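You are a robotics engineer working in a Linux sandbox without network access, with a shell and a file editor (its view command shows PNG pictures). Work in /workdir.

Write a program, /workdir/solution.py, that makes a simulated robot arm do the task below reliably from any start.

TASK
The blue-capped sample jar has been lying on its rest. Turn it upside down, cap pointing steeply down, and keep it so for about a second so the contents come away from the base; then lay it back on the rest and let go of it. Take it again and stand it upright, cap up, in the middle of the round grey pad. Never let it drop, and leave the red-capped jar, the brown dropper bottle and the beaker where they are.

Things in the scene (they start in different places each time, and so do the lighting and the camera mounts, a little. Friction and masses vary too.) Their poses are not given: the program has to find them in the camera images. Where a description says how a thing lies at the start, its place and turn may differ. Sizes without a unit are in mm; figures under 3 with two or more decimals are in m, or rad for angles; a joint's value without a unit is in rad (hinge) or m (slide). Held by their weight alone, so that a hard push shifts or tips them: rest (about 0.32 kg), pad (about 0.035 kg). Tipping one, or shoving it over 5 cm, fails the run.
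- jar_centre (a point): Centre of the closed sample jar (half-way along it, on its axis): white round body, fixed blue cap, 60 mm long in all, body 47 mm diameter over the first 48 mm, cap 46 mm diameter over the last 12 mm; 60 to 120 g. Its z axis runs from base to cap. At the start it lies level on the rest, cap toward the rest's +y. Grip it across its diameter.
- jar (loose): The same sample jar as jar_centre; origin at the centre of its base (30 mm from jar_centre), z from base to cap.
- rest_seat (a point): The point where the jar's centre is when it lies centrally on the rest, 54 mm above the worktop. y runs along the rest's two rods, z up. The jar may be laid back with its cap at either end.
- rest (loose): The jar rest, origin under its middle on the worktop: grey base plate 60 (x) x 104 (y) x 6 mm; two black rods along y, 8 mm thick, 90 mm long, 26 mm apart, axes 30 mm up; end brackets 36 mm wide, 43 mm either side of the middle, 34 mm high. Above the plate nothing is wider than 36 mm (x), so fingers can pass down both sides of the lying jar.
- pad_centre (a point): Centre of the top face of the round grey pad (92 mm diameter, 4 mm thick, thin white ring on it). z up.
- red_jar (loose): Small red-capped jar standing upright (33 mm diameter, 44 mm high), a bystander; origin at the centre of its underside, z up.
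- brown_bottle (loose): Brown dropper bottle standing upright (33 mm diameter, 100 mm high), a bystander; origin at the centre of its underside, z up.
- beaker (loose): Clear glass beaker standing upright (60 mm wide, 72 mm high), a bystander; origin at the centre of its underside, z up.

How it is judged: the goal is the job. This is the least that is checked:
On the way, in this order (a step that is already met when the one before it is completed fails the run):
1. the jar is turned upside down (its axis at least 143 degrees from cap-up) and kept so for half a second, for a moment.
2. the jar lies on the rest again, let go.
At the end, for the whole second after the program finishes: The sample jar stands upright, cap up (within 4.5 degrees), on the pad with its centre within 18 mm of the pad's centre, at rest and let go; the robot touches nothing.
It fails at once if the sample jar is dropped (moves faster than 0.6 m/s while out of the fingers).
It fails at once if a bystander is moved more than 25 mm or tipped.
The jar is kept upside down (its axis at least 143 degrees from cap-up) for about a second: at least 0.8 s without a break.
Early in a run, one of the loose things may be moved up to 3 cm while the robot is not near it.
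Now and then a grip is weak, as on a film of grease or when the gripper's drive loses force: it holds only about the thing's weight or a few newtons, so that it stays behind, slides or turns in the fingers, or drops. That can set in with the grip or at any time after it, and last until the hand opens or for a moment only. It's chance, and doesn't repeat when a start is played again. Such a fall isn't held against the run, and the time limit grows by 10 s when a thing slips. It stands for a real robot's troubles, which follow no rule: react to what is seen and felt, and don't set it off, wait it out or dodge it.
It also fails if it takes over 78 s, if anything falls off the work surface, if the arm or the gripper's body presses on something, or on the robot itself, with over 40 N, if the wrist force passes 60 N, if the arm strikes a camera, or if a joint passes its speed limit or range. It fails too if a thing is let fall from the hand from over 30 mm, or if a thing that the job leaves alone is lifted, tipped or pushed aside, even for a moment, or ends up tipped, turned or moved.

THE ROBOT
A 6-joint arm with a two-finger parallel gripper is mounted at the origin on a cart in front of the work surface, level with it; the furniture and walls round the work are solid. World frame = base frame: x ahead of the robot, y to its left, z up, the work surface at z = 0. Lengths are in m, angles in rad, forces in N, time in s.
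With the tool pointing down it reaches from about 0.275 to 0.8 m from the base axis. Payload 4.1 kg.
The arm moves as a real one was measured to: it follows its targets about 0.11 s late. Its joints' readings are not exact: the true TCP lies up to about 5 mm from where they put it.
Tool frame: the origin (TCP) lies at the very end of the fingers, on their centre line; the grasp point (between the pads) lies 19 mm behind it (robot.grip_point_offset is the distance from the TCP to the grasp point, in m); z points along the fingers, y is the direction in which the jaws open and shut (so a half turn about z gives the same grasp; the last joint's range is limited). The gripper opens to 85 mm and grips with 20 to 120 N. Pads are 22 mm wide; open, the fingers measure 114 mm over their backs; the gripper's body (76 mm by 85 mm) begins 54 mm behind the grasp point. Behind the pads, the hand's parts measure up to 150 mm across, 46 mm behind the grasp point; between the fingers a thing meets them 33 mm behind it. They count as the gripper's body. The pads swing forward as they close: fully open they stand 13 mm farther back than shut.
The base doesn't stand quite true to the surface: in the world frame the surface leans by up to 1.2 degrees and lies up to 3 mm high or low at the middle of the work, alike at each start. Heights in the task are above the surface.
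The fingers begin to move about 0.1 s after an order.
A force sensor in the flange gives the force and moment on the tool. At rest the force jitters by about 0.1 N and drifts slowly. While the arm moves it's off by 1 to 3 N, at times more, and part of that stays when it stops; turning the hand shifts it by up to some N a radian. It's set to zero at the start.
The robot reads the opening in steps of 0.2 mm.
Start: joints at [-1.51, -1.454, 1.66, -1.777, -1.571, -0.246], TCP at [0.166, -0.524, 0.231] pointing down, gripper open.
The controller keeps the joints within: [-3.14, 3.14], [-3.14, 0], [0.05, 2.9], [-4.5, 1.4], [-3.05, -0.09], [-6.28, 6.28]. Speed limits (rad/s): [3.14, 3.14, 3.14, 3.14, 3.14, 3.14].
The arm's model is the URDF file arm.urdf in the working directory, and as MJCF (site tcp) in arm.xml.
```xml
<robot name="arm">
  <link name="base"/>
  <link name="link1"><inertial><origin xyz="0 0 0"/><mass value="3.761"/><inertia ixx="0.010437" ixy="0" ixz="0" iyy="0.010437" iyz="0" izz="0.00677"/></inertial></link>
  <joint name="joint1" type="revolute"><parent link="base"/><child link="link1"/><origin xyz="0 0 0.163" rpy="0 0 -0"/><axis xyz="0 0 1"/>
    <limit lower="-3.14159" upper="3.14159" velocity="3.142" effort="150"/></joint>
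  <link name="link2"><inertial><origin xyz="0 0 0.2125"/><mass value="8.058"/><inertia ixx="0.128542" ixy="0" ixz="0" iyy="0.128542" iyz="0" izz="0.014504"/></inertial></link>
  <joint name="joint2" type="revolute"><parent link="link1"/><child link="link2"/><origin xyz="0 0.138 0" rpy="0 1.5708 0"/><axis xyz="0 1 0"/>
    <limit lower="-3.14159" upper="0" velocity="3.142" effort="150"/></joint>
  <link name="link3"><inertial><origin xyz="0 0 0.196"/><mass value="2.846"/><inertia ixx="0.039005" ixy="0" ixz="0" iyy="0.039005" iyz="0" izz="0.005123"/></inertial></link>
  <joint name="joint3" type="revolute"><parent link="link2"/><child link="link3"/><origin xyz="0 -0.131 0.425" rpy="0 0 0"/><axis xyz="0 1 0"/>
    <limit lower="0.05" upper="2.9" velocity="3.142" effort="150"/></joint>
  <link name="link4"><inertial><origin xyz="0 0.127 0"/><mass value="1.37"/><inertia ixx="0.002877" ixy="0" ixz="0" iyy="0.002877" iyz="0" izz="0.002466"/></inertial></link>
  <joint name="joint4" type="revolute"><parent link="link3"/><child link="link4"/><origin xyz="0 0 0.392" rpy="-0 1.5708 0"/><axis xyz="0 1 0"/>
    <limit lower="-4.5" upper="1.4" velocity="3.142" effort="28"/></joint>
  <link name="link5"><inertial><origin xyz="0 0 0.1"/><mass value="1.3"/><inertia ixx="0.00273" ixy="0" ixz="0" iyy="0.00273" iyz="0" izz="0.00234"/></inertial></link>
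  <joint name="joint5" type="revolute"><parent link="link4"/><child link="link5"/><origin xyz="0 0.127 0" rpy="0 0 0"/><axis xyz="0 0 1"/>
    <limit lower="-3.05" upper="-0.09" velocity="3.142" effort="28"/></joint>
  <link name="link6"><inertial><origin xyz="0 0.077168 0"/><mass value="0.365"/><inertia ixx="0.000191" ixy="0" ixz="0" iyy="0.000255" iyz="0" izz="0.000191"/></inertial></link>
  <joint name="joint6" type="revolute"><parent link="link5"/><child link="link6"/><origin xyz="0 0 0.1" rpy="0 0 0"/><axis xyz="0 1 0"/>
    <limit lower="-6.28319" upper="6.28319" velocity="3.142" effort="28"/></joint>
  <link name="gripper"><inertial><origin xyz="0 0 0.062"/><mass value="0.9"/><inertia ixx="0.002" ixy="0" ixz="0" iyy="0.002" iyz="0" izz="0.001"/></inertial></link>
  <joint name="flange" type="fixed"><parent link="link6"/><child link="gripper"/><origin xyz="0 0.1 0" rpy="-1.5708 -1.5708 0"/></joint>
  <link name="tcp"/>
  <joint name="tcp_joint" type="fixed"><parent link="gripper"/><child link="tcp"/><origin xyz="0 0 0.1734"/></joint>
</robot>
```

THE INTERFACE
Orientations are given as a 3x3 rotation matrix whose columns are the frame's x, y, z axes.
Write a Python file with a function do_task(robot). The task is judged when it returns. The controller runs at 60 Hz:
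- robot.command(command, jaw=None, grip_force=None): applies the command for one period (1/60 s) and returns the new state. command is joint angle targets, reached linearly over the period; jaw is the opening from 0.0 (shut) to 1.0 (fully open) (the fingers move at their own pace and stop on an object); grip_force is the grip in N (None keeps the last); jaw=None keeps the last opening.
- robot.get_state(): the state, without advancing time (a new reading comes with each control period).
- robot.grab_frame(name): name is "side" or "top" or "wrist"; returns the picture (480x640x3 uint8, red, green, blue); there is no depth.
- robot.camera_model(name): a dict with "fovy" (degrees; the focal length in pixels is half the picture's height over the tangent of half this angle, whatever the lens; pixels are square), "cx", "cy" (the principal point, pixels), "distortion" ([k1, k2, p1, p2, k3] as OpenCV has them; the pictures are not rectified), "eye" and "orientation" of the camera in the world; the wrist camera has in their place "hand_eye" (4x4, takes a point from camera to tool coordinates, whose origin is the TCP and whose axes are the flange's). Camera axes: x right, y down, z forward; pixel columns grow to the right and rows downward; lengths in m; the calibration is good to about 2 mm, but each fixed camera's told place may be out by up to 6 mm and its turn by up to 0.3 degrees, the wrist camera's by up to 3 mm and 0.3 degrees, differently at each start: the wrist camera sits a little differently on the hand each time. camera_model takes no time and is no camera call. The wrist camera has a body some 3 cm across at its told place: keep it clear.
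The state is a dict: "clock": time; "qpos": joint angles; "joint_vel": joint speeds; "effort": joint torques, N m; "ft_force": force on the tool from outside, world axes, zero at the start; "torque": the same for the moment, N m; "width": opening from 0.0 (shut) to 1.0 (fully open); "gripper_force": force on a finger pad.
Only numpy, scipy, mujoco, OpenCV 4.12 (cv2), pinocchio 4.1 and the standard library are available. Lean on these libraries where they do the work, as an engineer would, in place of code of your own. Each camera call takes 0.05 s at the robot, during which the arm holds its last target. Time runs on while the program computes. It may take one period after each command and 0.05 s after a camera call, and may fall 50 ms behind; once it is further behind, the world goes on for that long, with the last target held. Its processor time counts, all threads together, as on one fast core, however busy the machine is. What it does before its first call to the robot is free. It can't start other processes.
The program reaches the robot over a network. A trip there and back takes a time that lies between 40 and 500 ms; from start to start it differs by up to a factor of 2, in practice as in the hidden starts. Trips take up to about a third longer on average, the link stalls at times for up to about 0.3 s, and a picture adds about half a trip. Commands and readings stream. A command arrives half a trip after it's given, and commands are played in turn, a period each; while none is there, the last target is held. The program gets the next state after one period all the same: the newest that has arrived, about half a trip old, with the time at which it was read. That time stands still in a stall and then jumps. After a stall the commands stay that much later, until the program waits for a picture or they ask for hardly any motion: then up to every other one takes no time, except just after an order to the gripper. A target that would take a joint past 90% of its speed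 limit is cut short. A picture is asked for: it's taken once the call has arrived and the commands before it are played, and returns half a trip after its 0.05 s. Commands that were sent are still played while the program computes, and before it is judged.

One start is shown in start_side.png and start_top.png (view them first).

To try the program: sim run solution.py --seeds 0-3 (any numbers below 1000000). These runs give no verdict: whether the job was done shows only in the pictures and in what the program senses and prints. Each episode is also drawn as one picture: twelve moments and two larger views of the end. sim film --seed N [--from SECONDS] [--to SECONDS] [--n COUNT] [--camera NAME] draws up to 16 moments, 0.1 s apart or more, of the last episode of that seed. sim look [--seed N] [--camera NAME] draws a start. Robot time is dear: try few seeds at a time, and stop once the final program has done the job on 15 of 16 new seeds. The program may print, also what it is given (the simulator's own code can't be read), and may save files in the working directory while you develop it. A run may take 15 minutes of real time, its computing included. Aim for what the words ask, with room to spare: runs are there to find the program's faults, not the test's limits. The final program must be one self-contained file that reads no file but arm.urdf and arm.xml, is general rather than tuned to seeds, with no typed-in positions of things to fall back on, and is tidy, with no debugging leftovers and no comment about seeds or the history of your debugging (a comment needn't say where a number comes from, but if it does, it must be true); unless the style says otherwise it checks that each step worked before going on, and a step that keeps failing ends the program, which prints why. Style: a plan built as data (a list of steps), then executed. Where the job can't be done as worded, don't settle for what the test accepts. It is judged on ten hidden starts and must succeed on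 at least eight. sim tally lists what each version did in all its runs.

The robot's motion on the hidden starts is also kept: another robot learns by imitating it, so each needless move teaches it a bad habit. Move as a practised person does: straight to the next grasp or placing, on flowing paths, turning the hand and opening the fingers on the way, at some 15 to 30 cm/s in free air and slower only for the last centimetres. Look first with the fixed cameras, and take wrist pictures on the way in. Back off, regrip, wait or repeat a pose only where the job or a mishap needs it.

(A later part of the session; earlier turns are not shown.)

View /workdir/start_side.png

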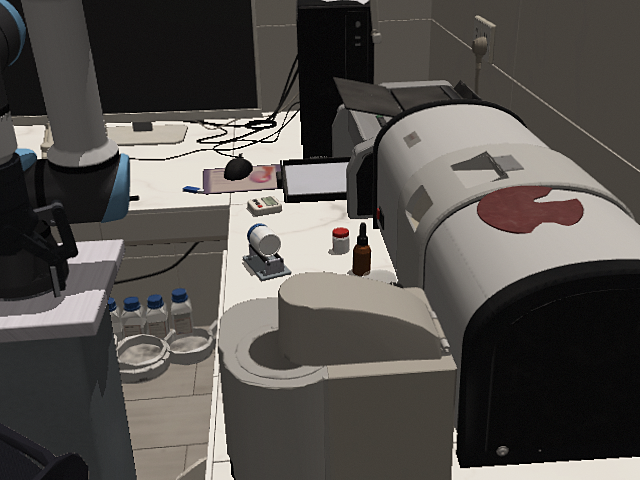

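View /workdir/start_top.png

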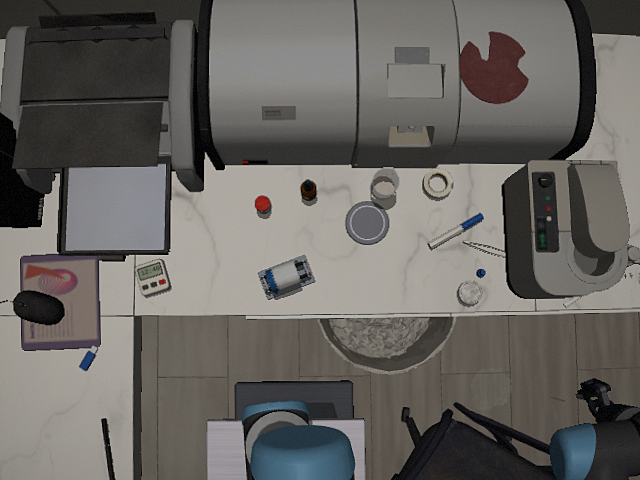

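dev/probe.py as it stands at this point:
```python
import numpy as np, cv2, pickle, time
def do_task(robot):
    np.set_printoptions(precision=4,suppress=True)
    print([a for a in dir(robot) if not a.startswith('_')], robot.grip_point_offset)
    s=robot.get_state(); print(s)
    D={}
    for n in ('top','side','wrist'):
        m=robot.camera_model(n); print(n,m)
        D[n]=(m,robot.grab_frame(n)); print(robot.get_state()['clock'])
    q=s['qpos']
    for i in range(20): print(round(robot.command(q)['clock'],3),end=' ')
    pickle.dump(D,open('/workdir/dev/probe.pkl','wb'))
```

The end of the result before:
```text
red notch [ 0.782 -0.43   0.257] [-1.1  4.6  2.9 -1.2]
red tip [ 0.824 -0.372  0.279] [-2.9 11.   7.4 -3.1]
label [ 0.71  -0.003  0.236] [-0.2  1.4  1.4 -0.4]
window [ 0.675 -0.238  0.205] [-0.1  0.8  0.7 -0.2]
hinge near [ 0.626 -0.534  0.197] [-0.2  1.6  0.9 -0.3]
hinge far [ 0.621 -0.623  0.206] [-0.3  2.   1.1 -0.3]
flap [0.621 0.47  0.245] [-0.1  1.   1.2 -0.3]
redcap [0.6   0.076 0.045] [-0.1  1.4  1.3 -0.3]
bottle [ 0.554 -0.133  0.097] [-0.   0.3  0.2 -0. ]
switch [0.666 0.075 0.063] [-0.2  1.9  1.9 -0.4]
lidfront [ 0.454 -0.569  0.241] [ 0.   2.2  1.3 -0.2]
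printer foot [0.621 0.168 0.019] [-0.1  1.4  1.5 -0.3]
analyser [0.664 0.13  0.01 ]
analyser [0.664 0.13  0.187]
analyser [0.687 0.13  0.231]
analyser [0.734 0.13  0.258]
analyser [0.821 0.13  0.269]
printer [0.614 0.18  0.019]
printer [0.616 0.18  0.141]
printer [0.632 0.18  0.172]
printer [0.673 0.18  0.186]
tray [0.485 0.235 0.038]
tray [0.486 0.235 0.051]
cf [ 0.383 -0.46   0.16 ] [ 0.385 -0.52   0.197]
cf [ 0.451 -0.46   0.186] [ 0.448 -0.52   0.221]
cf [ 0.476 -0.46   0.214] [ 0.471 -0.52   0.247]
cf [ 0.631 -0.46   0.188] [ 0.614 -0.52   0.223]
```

```bash
cd /workdir; mkdir -p dev/tops; python - <<'E'
import cv2,numpy as np,shutil
for s,i in list(zip(range(6),range(1,7)))+list(zip(range(6,42),range(9,45))): shutil.copy(f'pics/look_{i}.png',f'dev/tops/{s}.png')
C=[cv2.resize(cv2.imread(f'dev/tops/{s}.png')[145:275,250:470],None,fx=2.5,fy=2.5,interpolation=cv2.INTER_CUBIC) for s in (6,8,11,17,20,23,25,28,33,35,15,30)]
cv2.imwrite('m.png',np.vstack([np.hstack(C[k:k+3]) for k in range(0,12,3)]))
import pickle
im=pickle.load(open('dev/probe.pkl','rb'))['top'][1]
print(np.abs(im[...,::-1].astype(int)-cv2.imread('dev/tops/0.png')).mean())
print(im[274,310:330]); print(im[228,355:368]);print(im[203,250:266]); print(im[214,285:312,1])
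E
```

View /workdir/m.png

```text
1.8590538194444444
[[119 118 117]
 [ 79  77  77]
 [ 43  41  42]
 [ 54  55  55]
 [ 43  55  76]
 [ 14  54  93]
 [ 20  57 100]
 [ 28  65 106]
 [ 19  55  96]
 [ 22  58  97]
 [ 69  81 100]
 [138 132 123]
 [161 156 151]
 [156 152 146]
 [167 164 158]
 [170 165 159]
 [166 161 157]
 [164 160 153]
 [160 159 151]
 [161 157 153]]
[[56 27  6]
 [67 37  4]
 [54 33 16]
 [58 29  9]
 [73 40 14]
 [72 37  8]
 [65 33  0]
 [70 36 11]
 [69 35  8]
 [68 37 14]
 [71 40  8]
 [68 36 15]
 [46 25  7]]
[[107  46  41]
 [121  26  20]
 [119  28  23]
 [121  26  19]
 [122  29  26]
 [124  30  26]
 [125  36  31]
 [121  29  22]
 [122  35  28]
 [121  31  27]
 [124  38  31]
 [123  32  29]
 [121  26  22]
 [125  30  24]
 [120  31  29]
 [ 91  44  41]]
[160 162 147  94  76  81  77 121 144  93  77  82  79  79  80  82  83  82
  83  81  81  84  81  84  82  82  82]
```

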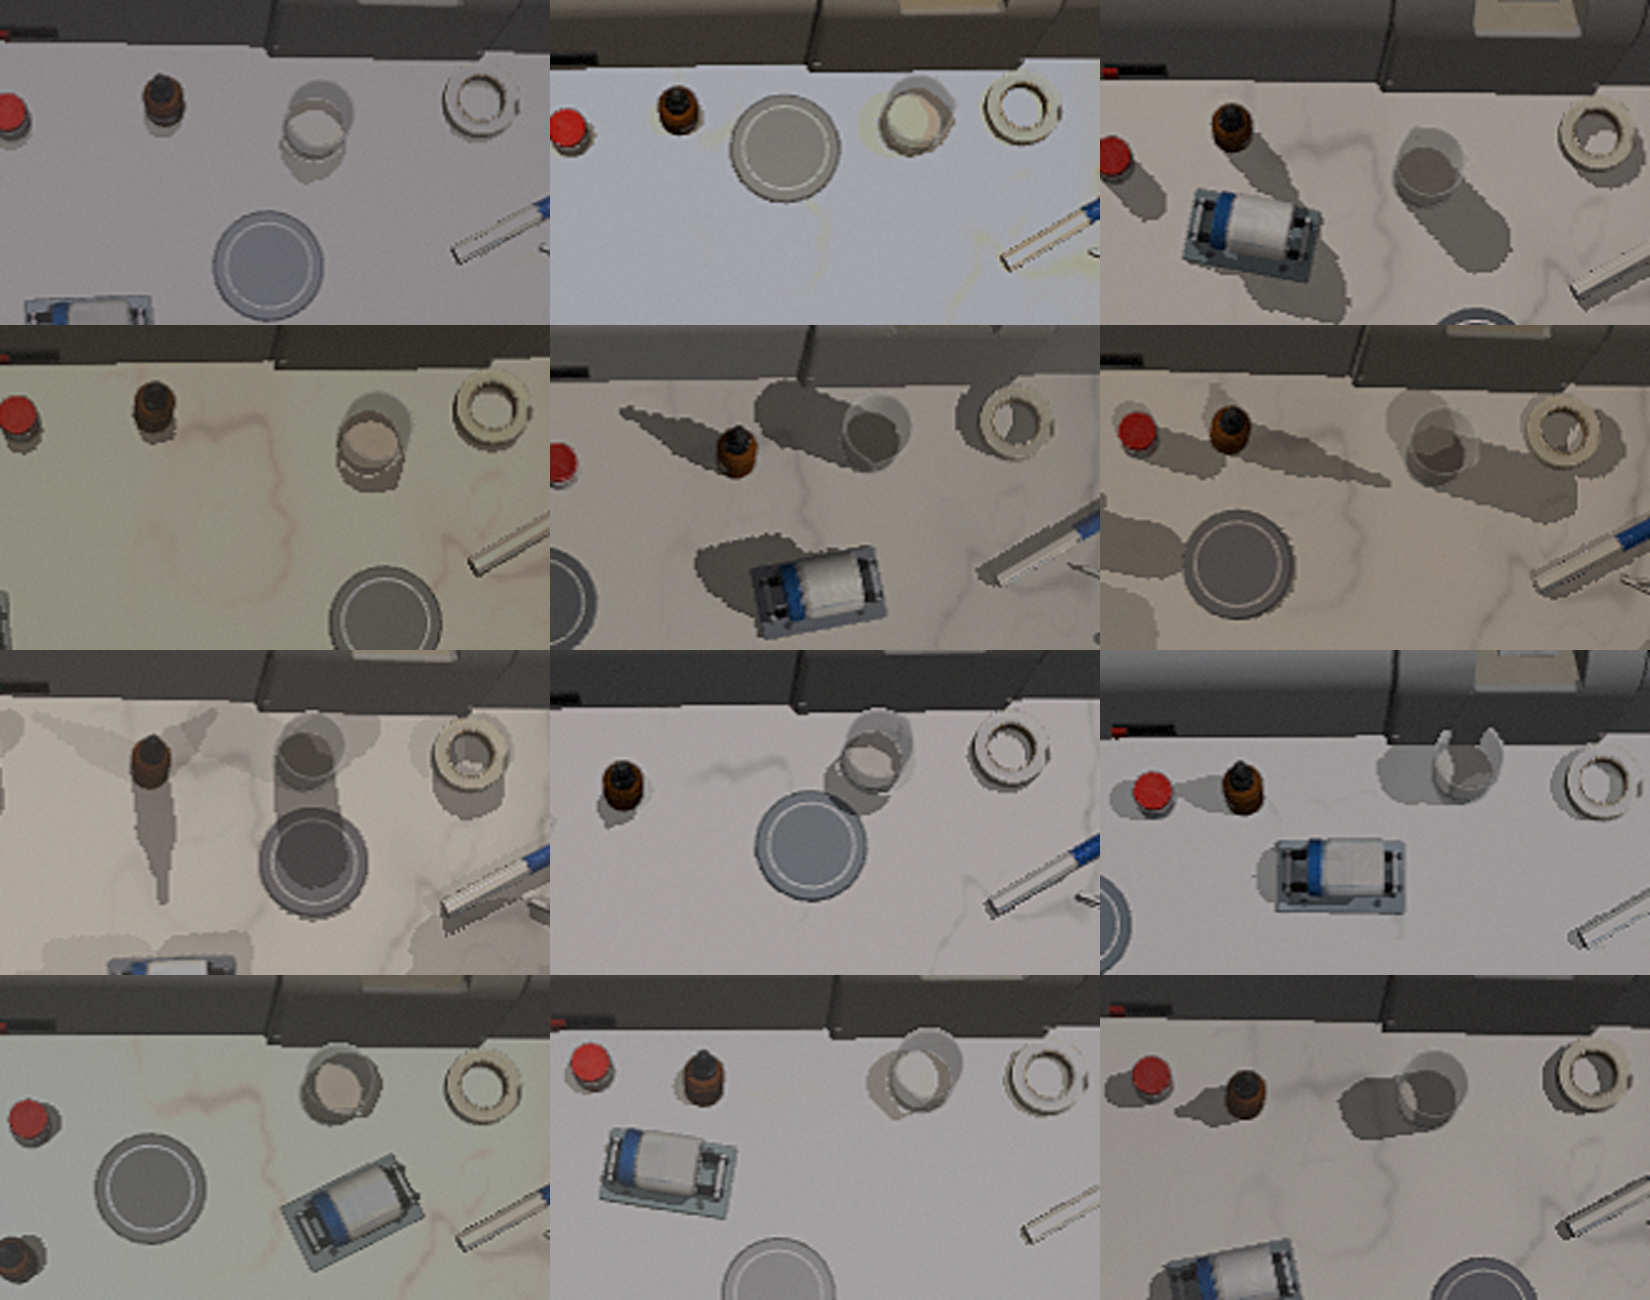

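```bash
cd /workdir; cat > dev/p1.py <<'E'
import cv2, numpy as np, pickle, time
from scipy.optimize import least_squares
UP=np.array([0,0,1.])
MAP_ORIGIN=np.array([0.33,-0.45]); MAP_CELL=0.002; MAP_SIZE=(190,400)
class View:
    def __init__(s,img,model,R,eye):
        f=img.shape[0]/2/np.tan(np.radians(model['fovy'])/2)
        s.K=np.array([[f,0,model['cx']],[0,f,model['cy']],[0,0,1]]); s.dist=np.asarray(model['distortion'],float)
        s.img,s.R,s.eye=img,R,eye
    def project(s,P):
        pc=((np.asarray(P)-s.eye)@s.R).reshape(-1,3)
        return cv2.projectPoints(pc,np.zeros(3),np.zeros(3),s.K,s.dist)[0].reshape(-1,2)
    def plan(s,z):
        H=s.R.T@np.column_stack([[MAP_CELL,0,0],[0,MAP_CELL,0],np.r_[MAP_ORIGIN,z]-s.eye])
        mx,my=cv2.initUndistortRectifyMap(s.K,s.dist,np.linalg.inv(H),np.eye(3),MAP_SIZE,cv2.CV_32FC1)
        return cv2.remap(s.img,mx,my,cv2.INTER_LINEAR,borderMode=cv2.BORDER_CONSTANT).astype(np.float32)
def logg(p): return np.log(p.mean(2)+10)
def edges(p,tau):
    g=logg(p); gx=cv2.Scharr(g,-1,1,0)/32; gy=cv2.Scharr(g,-1,0,1)/32
    n=gx*gx+gy*gy+tau*tau
    return (gx*gx-gy*gy)/n,2*gx*gy/n
def ringk(r):
    n=int(r/MAP_CELL)+3; y,x=np.mgrid[-n:n+1,-n:n+1]*MAP_CELL
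    w=np.exp(-.5*((np.hypot(x,y)-r)/(.6*MAP_CELL))**2); return (w/w.sum()).astype(np.float32),np.arctan2(y,x).astype(np.float32)
def circ(e,r):
    w,a=ringk(r); return cv2.filter2D(e[0],-1,w*np.cos(2*a))+cv2.filter2D(e[1],-1,w*np.sin(2*a))
def peaks(S,n=3,r=20):
    S=S.copy();o=[]
    for i in range(n):
        _,v,_,l=cv2.minMaxLoc(S);o.append((round(v,2),MAP_ORIGIN+np.array(l)*MAP_CELL));cv2.circle(S,l,r,-9,-1)
    return o
if __name__=='__main__':
  m=pickle.load(open('dev/probe.pkl','rb'))['top'][0]
  T=[]
  for sd in range(42):
    v=View(cv2.imread(f'dev/tops/{sd}.png')[...,::-1].copy(),m,m['orientation'],m['eye'])
    t=time.time()
    p0=v.plan(.004); g=logg(p0); e0=edges(p0,.02)
    R=lambda r:cv2.filter2D(g,-1,ringk(r)[0])
    ridge=np.clip(2*g-0,0,9)
    if sd==0:
        S=circ(e0,.046);l=cv2.minMaxLoc(S)[3];print([(r,round(float(R(r/1000)[l[1],l[0]]),2)) for r in range(28,52)])
    pad=peaks(circ(e0,.046)+circ(e0,.033)+circ(e0,.038),2)
    B=circ(edges(v.plan(.072),.015),.0295)+circ(edges(p0,.015),.027)
    bk=peaks(B,4,15)
    print(sd,[a for a,b in pad],[(a,b.round(2).tolist()) for a,b in bk],round(time.time()-t,3))
    im=v.img[...,::-1].copy()
    for k,(a,b) in enumerate(bk[:2]): cv2.circle(im,tuple(v.project(np.r_[b,.072])[0].astype(int)),16,[(0,255,0),(0,255,255)][k],1)
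    cv2.circle(im,tuple(v.project(np.r_[pad[0][1],.004])[0].round().astype(int)),3,(0,0,255),1)
    T.append(im[130:340,190:480])
  cv2.imwrite('m.png',np.vstack([np.hstack(T[k:k+6]) for k in range(0,42,6)]))
E
python dev/p1.py
```

View /workdir/m.png

```text
[(28, 4.51), (29, 4.5), (30, 4.5), (31, 4.53), (32, 4.61), (33, 4.72), (34, 4.83), (35, 4.86), (36, 4.81), (37, 4.72), (38, 4.61), (39, 4.55), (40, 4.51), (41, 4.49), (42, 4.46), (43, 4.43), (44, 4.46), (45, 4.58), (46, 4.77), (47, 4.93), (48, 5.04), (49, 5.09), (50, 5.11), (51, 5.11)]
0 [2.7, 1.37] [(1.31, [0.63, -0.2]), (1.15, [0.57, -0.03]), (1.01, [0.63, -0.32]), (0.91, [0.45, -0.07])] 0.291
1 [2.59, 1.28] [(1.21, [0.56, -0.02]), (1.07, [0.52, 0.14]), (1.01, [0.66, -0.29]), (0.93, [0.44, -0.35])] 0.092
2 [2.62, 1.36] [(1.29, [0.47, -0.13]), (1.22, [0.62, -0.18]), (1.14, [0.65, -0.3]), (0.88, [0.43, -0.37])] 0.089
3 [1.72, 1.32] [(1.38, [0.65, -0.19]), (0.98, [0.65, -0.31]), (0.9, [0.52, -0.21]), (0.81, [0.43, -0.37])] 0.089
4 [2.32, 1.29] [(1.35, [0.59, -0.21]), (0.99, [0.62, -0.29]), (0.96, [0.42, 0.06]), (0.94, [0.56, -0.13])] 0.089
5 [2.4, 1.21] [(1.14, [0.62, -0.16]), (1.07, [0.56, 0.02]), (1.06, [0.64, -0.3]), (1.01, [0.44, -0.24])] 0.082
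6 [2.27, 1.29] [(1.14, [0.62, -0.16]), (1.05, [0.5, -0.12]), (0.97, [0.64, -0.29]), (0.84, [0.45, 0.01])] 0.086
7 [2.38, 1.26] [(1.18, [0.66, -0.16]), (1.07, [0.48, -0.11]), (1.0, [0.65, -0.28]), (0.94, [0.57, 0.01])] 0.09
8 [2.34, 1.33] [(1.38, [0.63, -0.2]), (1.01, [0.59, -0.09]), (0.97, [0.64, -0.29]), (0.86, [0.33, 0.35])] 0.087
9 [2.33, 1.23] [(1.15, [0.62, -0.18]), (1.07, [0.64, -0.32]), (1.03, [0.53, 0.07]), (0.93, [0.5, -0.07])] 0.083
10 [2.54, 1.26] [(1.24, [0.46, -0.12]), (1.14, [0.62, -0.14]), (1.02, [0.65, -0.28]), (0.82, [0.43, -0.34])] 0.081
11 [2.63, 1.4] [(1.23, [0.58, -0.17]), (1.18, [0.43, -0.2]), (1.0, [0.61, -0.31]), (0.86, [0.33, 0.28])] 0.079
12 [2.61, 1.24] [(1.28, [0.6, -0.14]), (1.17, [0.56, 0.12]), (1.08, [0.63, -0.3]), (0.84, [0.41, -0.35])] 0.091
13 [2.56, 1.3] [(1.35, [0.65, -0.17]), (1.07, [0.55, 0.04]), (1.05, [0.66, -0.31]), (1.04, [0.48, -0.08])] 0.086
14 [2.57, 1.3] [(1.2, [0.6, -0.21]), (1.05, [0.63, -0.3]), (1.04, [0.53, 0.13]), (0.93, [0.59, -0.09])] 0.083
15 [2.26, 1.28] [(1.19, [0.64, -0.21]), (1.0, [0.64, -0.31]), (0.83, [0.57, 0.0]), (0.8, [0.46, -0.09])] 0.084
16 [2.46, 1.28] [(1.15, [0.53, 0.06]), (1.07, [0.58, -0.2]), (1.06, [0.64, -0.31]), (0.92, [0.59, -0.11])] 0.088
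17 [2.6, 1.33] [(1.25, [0.63, -0.2]), (1.1, [0.48, -0.21]), (1.03, [0.65, -0.31]), (0.83, [0.43, -0.37])] 0.083
18 [2.43, 1.24] [(1.3, [0.62, -0.2]), (1.18, [0.45, 0.12]), (0.98, [0.64, -0.31]), (0.84, [0.53, -0.2])] 0.078
19 [2.38, 1.21] [(1.17, [0.63, -0.18]), (1.16, [0.51, 0.06]), (1.1, [0.64, -0.29]), (0.79, [0.42, -0.36])] 0.081
20 [2.6, 1.33] [(1.19, [0.63, -0.17]), (1.15, [0.49, 0.09]), (1.0, [0.64, -0.28]), (0.92, [0.51, -0.14])] 0.084
21 [2.44, 1.19] [(1.17, [0.44, -0.16]), (1.09, [0.62, -0.17]), (1.06, [0.61, -0.28]), (0.89, [0.39, -0.34])] 0.083
22 [2.38, 1.28] [(1.27, [0.61, -0.21]), (1.1, [0.5, 0.13]), (1.06, [0.62, -0.31]), (0.99, [0.48, -0.1])] 0.087
23 [2.5, 1.49] [(1.2, [0.52, -0.02]), (0.98, [0.64, -0.28]), (0.86, [0.62, -0.18]), (0.76, [0.41, -0.34])] 0.081
24 [2.15, 1.22] [(1.11, [0.63, -0.21]), (1.04, [0.65, -0.32]), (0.87, [0.53, -0.21]), (0.77, [0.55, 0.02])] 0.088
25 [2.4, 1.41] [(1.16, [0.64, -0.15]), (1.14, [0.54, -0.15]), (1.08, [0.64, -0.29]), (0.84, [0.45, -0.05])] 0.079
26 [2.52, 1.34] [(1.42, [0.61, -0.19]), (1.14, [0.52, -0.14]), (1.04, [0.63, -0.3]), (0.89, [0.41, -0.36])] 0.084
27 [2.46, 1.23] [(1.21, [0.63, -0.16]), (1.16, [0.45, 0.06]), (1.01, [0.64, -0.29]), (0.96, [0.45, -0.22])] 0.082
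28 [2.44, 1.46] [(1.28, [0.64, -0.17]), (1.07, [0.64, -0.28]), (1.07, [0.56, -0.11]), (0.96, [0.42, 0.17])] 0.088
29 [2.48, 1.2] [(1.22, [0.58, -0.14]), (1.09, [0.45, -0.19]), (1.03, [0.62, -0.31]), (0.86, [0.33, -0.3])] 0.08
30 [2.51, 1.3] [(1.21, [0.45, -0.21]), (1.1, [0.63, -0.17]), (1.06, [0.64, -0.31]), (1.01, [0.47, -0.03])] 0.094
31 [2.46, 1.28] [(1.13, [0.64, -0.16]), (1.09, [0.64, -0.29]), (1.08, [0.53, 0.08]), (0.88, [0.42, -0.35])] 0.088
32 [2.35, 1.24] [(1.25, [0.63, -0.19]), (1.02, [0.55, 0.09]), (1.0, [0.64, -0.29]), (0.96, [0.46, -0.09])] 0.086
33 [2.56, 1.26] [(1.12, [0.49, 0.11]), (1.06, [0.63, -0.2]), (1.06, [0.62, -0.32]), (0.91, [0.55, -0.11])] 0.084
34 [2.5, 1.24] [(1.06, [0.61, -0.14]), (1.04, [0.46, -0.12]), (0.99, [0.66, -0.29]), (0.89, [0.49, 0.07])] 0.084
35 [2.62, 1.38] [(1.34, [0.63, -0.18]), (1.12, [0.54, -0.03]), (1.1, [0.63, -0.3]), (0.87, [0.54, -0.21])] 0.084
36 [2.45, 1.26] [(1.26, [0.62, -0.2]), (1.09, [0.44, -0.18]), (1.06, [0.62, -0.31]), (0.95, [0.33, 0.26])] 0.086
37 [2.46, 1.25] [(1.24, [0.59, -0.17]), (1.13, [0.46, 0.1]), (1.08, [0.42, -0.15]), (1.04, [0.62, -0.31])] 0.081
38 [2.58, 1.29] [(1.25, [0.6, -0.19]), (1.07, [0.62, -0.32]), (1.03, [0.5, -0.09]), (0.9, [0.33, -0.36])] 0.082
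39 [2.49, 1.22] [(1.37, [0.65, -0.21]), (1.06, [0.66, -0.31]), (1.05, [0.5, 0.13]), (0.99, [0.47, -0.12])] 0.079
40 [2.45, 1.33] [(1.23, [0.61, -0.21]), (1.08, [0.63, -0.33]), (1.08, [0.42, -0.17]), (0.99, [0.44, -0.0])] 0.083
41 [2.25, 1.25] [(1.33, [0.6, -0.15]), (0.98, [0.61, -0.3]), (0.88, [0.44, -0.11]), (0.83, [0.39, -0.36])] 0.087
```

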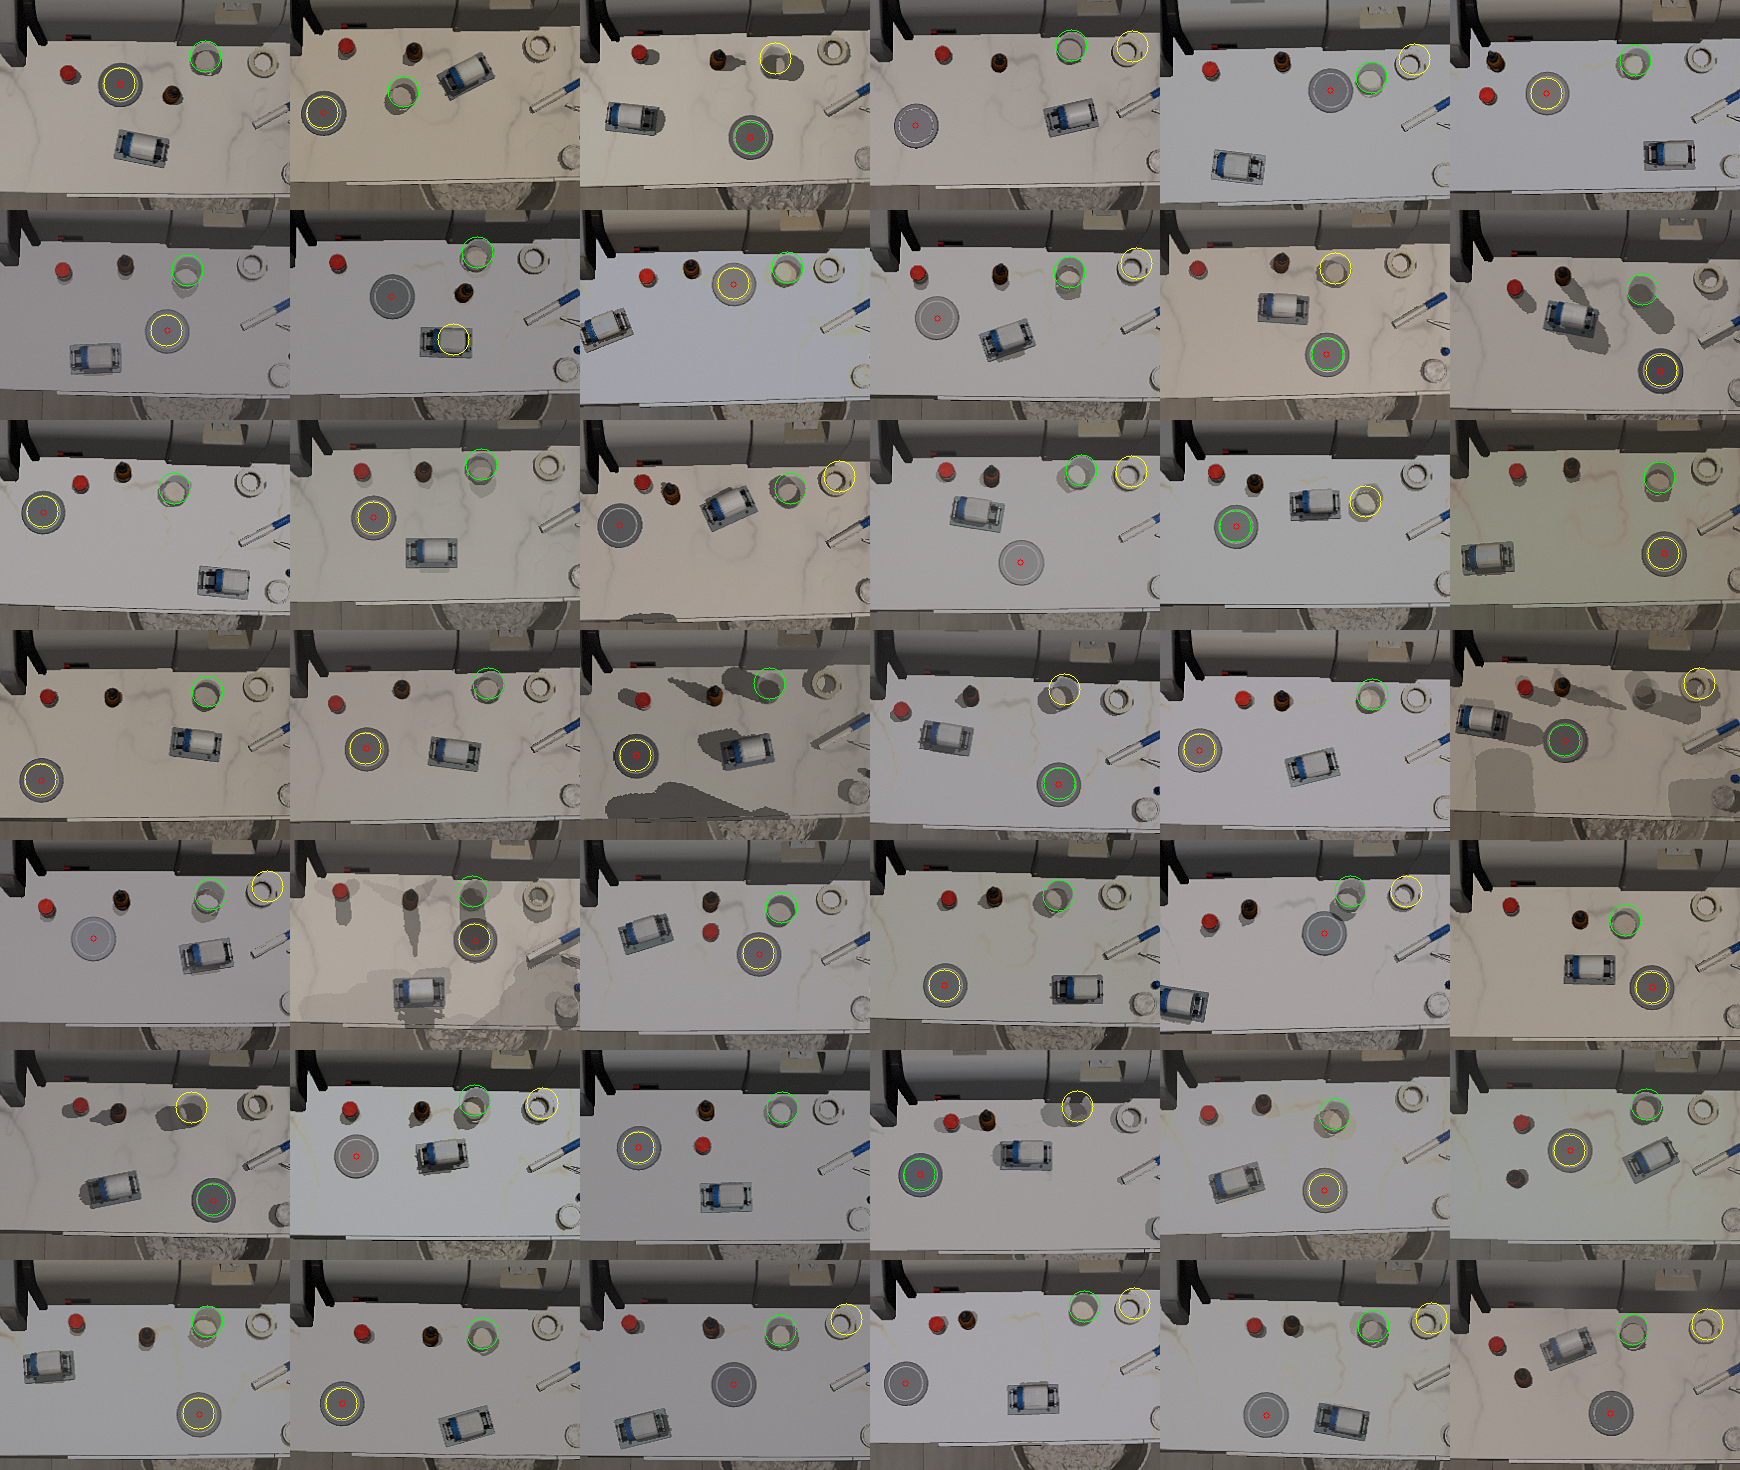

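```bash
cd /workdir; cat > dev/look.py <<'E'
import sys; sys.path.insert(0,'/workdir/dev')
from p1 import *
import mujoco
from scipy.spatial.transform import Rotation as Rot
M=mujoco.MjModel.from_xml_path('arm.xml');d=mujoco.MjData(M)
def fk(q):
    d.qpos[:]=q;mujoco.mj_kinematics(M,d);return d.site_xpos[0].copy(),d.site_xmat[0].reshape(3,3).copy()
def ik(p,R,q):
    q=q.copy();J=np.zeros((6,6))
    for i in range(60):
        a,B=fk(q);e=np.r_[p-a,Rot.from_matrix(R@B.T).as_rotvec()]
        if abs(e).max()<1e-5:break
        mujoco.mj_comPos(M,d);mujoco.mj_jacSite(M,d,J[:3],J[3:],0);s=np.linalg.solve(J,e);q+=s*min(1,.3/abs(s).max())
    return q
def do_task(robot):
    log=[];m=robot.camera_model('top');im=robot.grab_frame('top');v=View(im,m,m['orientation'],m['eye'])
    log.append(('top',m,im,robot.get_state()))
    p=v.plan(.06);b=((p[...,2]-p[...,0])/(p.sum(2)+30)>.2).astype(np.uint8);b[:90]=0
    n,l,st,c=cv2.connectedComponentsWithStats(b);k=1+st[1:,4].argmax();P=np.argwhere(l==k)[:,::-1]*MAP_CELL+MAP_ORIGIN
    a=np.linalg.svd(P-P.mean(0))[2][1];a=np.r_[a*np.sign(a[1]),0];c=np.r_[P.mean(0),.054]-.024*a
    e0=edges(v.plan(.004),.02);pad=np.r_[peaks(circ(e0,.046)+circ(e0,.033)+circ(e0,.038),1)[0][1],.04]
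    print(c,a,pad)
    q=robot.get_state()['qpos']
    for tgt,th,back in[(c,20,.11),(c,20,.06),(c,-38,.06),(pad+[0,0,.12],40,0),(pad+[0,0,.08],52,0)]:
        t=np.radians(th);z=-UP*np.cos(t)+a*np.sin(t);x=a*np.cos(t)+UP*np.sin(t);R=np.c_[x,np.cross(z,x),z]
        q1=ik(tgt+z*(.0187-back),R,q);N=int(60*max(1,abs(q1-q).max()*1.5))
        for s in np.linspace(0,1,N): robot.command(q+(q1-q)*(10*s**3-15*s**4+6*s**5))
        q=q1
        for i in range(6):robot.command(q)
        im=robot.grab_frame('wrist');log.append(('wrist',robot.camera_model('wrist'),im,robot.get_state()));print(q.round(2),(log[-1][3]['qpos']-q).round(4),log[-1][3]['ft_force'].round(1))
    pickle.dump(log,open(f'/workdir/dev/look_{int(c[0]*1000)}.pkl','wb'))
E
sim run dev/look.py --seeds 10-10;sim run dev/look.py --seeds 20-20; python - <<'E'
import pickle,glob,cv2,numpy as np
R=[]
for f in sorted(glob.glob('/workdir/dev/look_*.pkl')):
    R+=[l[2][...,::-1] for l in pickle.load(open(f,'rb'))]
cv2.imwrite('/workdir/m.png',np.vstack([np.hstack(R[k:k+3]) for k in range(0,12,3)]))
E
```

View /workdir/m.png

```text
seed 10: ran (11.37 s)
  peaks (forces smoothed over 0.04 s; joint_speed as a share of its limit): {'wrist_N': 5.58, 'joint_speed': 0.4}
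  printed:
    [ 0.5377631  -0.06424848  0.054     ] [0.25590254 0.96670259 0.        ] [ 0.442 -0.156  0.04 ]
    [-0.6  -1.4   1.86 -1.91 -1.24 -1.93] [-0.     -0.     -0.      0.     -0.0001  0.0002] [ 3.9 -1.8 -0.1]
    [-0.57 -1.35  1.93 -2.05 -1.24 -1.9 ] [-0.      0.     -0.      0.0001 -0.     -0.    ] [ 4.1 -2.2 -0.2]
    [-0.02 -1.16  1.79 -2.02 -2.21 -1.27] [-0.     -0.      0.     -0.      0.0003 -0.0002] [ 3.5 -3.   1.3]
    [-0.93 -1.44  1.93 -1.57 -1.04 -2.38] [ 0.0001  0.     -0.0001 -0.0001 -0.0003  0.0003] [ 4.3 -0.6 -0.5]
    [-0.99 -1.3   1.93 -1.49 -0.94 -2.54] [-0.     -0.      0.     -0.0001 -0.0001  0.0001] [ 4.2 -0.6  0.4]
seed 10 drawn, picture: /workdir/pics/film_2_10.png
1 run
seed 20: ran (12.21 s)
  peaks (forces smoothed over 0.04 s; joint_speed as a share of its limit): {'wrist_N': 2.28, 'joint_speed': 0.4}
  printed:
    [ 0.48871736 -0.15828663  0.054     ] [-0.17064639  0.98533233  0.        ] [0.488 0.07  0.04 ]
    [-0.74 -1.31  1.7  -1.68 -1.36 -2.51] [-0.     -0.      0.      0.     -0.      0.0001] [  1.7 -13.6  -2.2]
    [-0.72 -1.29  1.8  -1.81 -1.35 -2.49] [ 0.     -0.     -0.0001  0.0001  0.     -0.    ] [  1.9 -13.2  -2. ]
    [-0.23 -1.35  2.24 -2.75 -2.17 -2.06] [-0.0001  0.     -0.0001  0.0003  0.0003 -0.0001] [ 1.4 -9.8  3.2]
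    [-0.43 -1.4   1.89 -1.61 -1.01 -2.31] [ 0.     -0.      0.     -0.0002 -0.0002  0.    ] [  1.7 -13.   -4.6]
    [-0.49 -1.27  1.9  -1.53 -0.9  -2.47] [ 0.     -0.      0.     -0.0001 -0.      0.0001] [  1.9 -12.5  -6. ]
seed 20 drawn, picture: /workdir/pics/film_3_20.png
1 run
```

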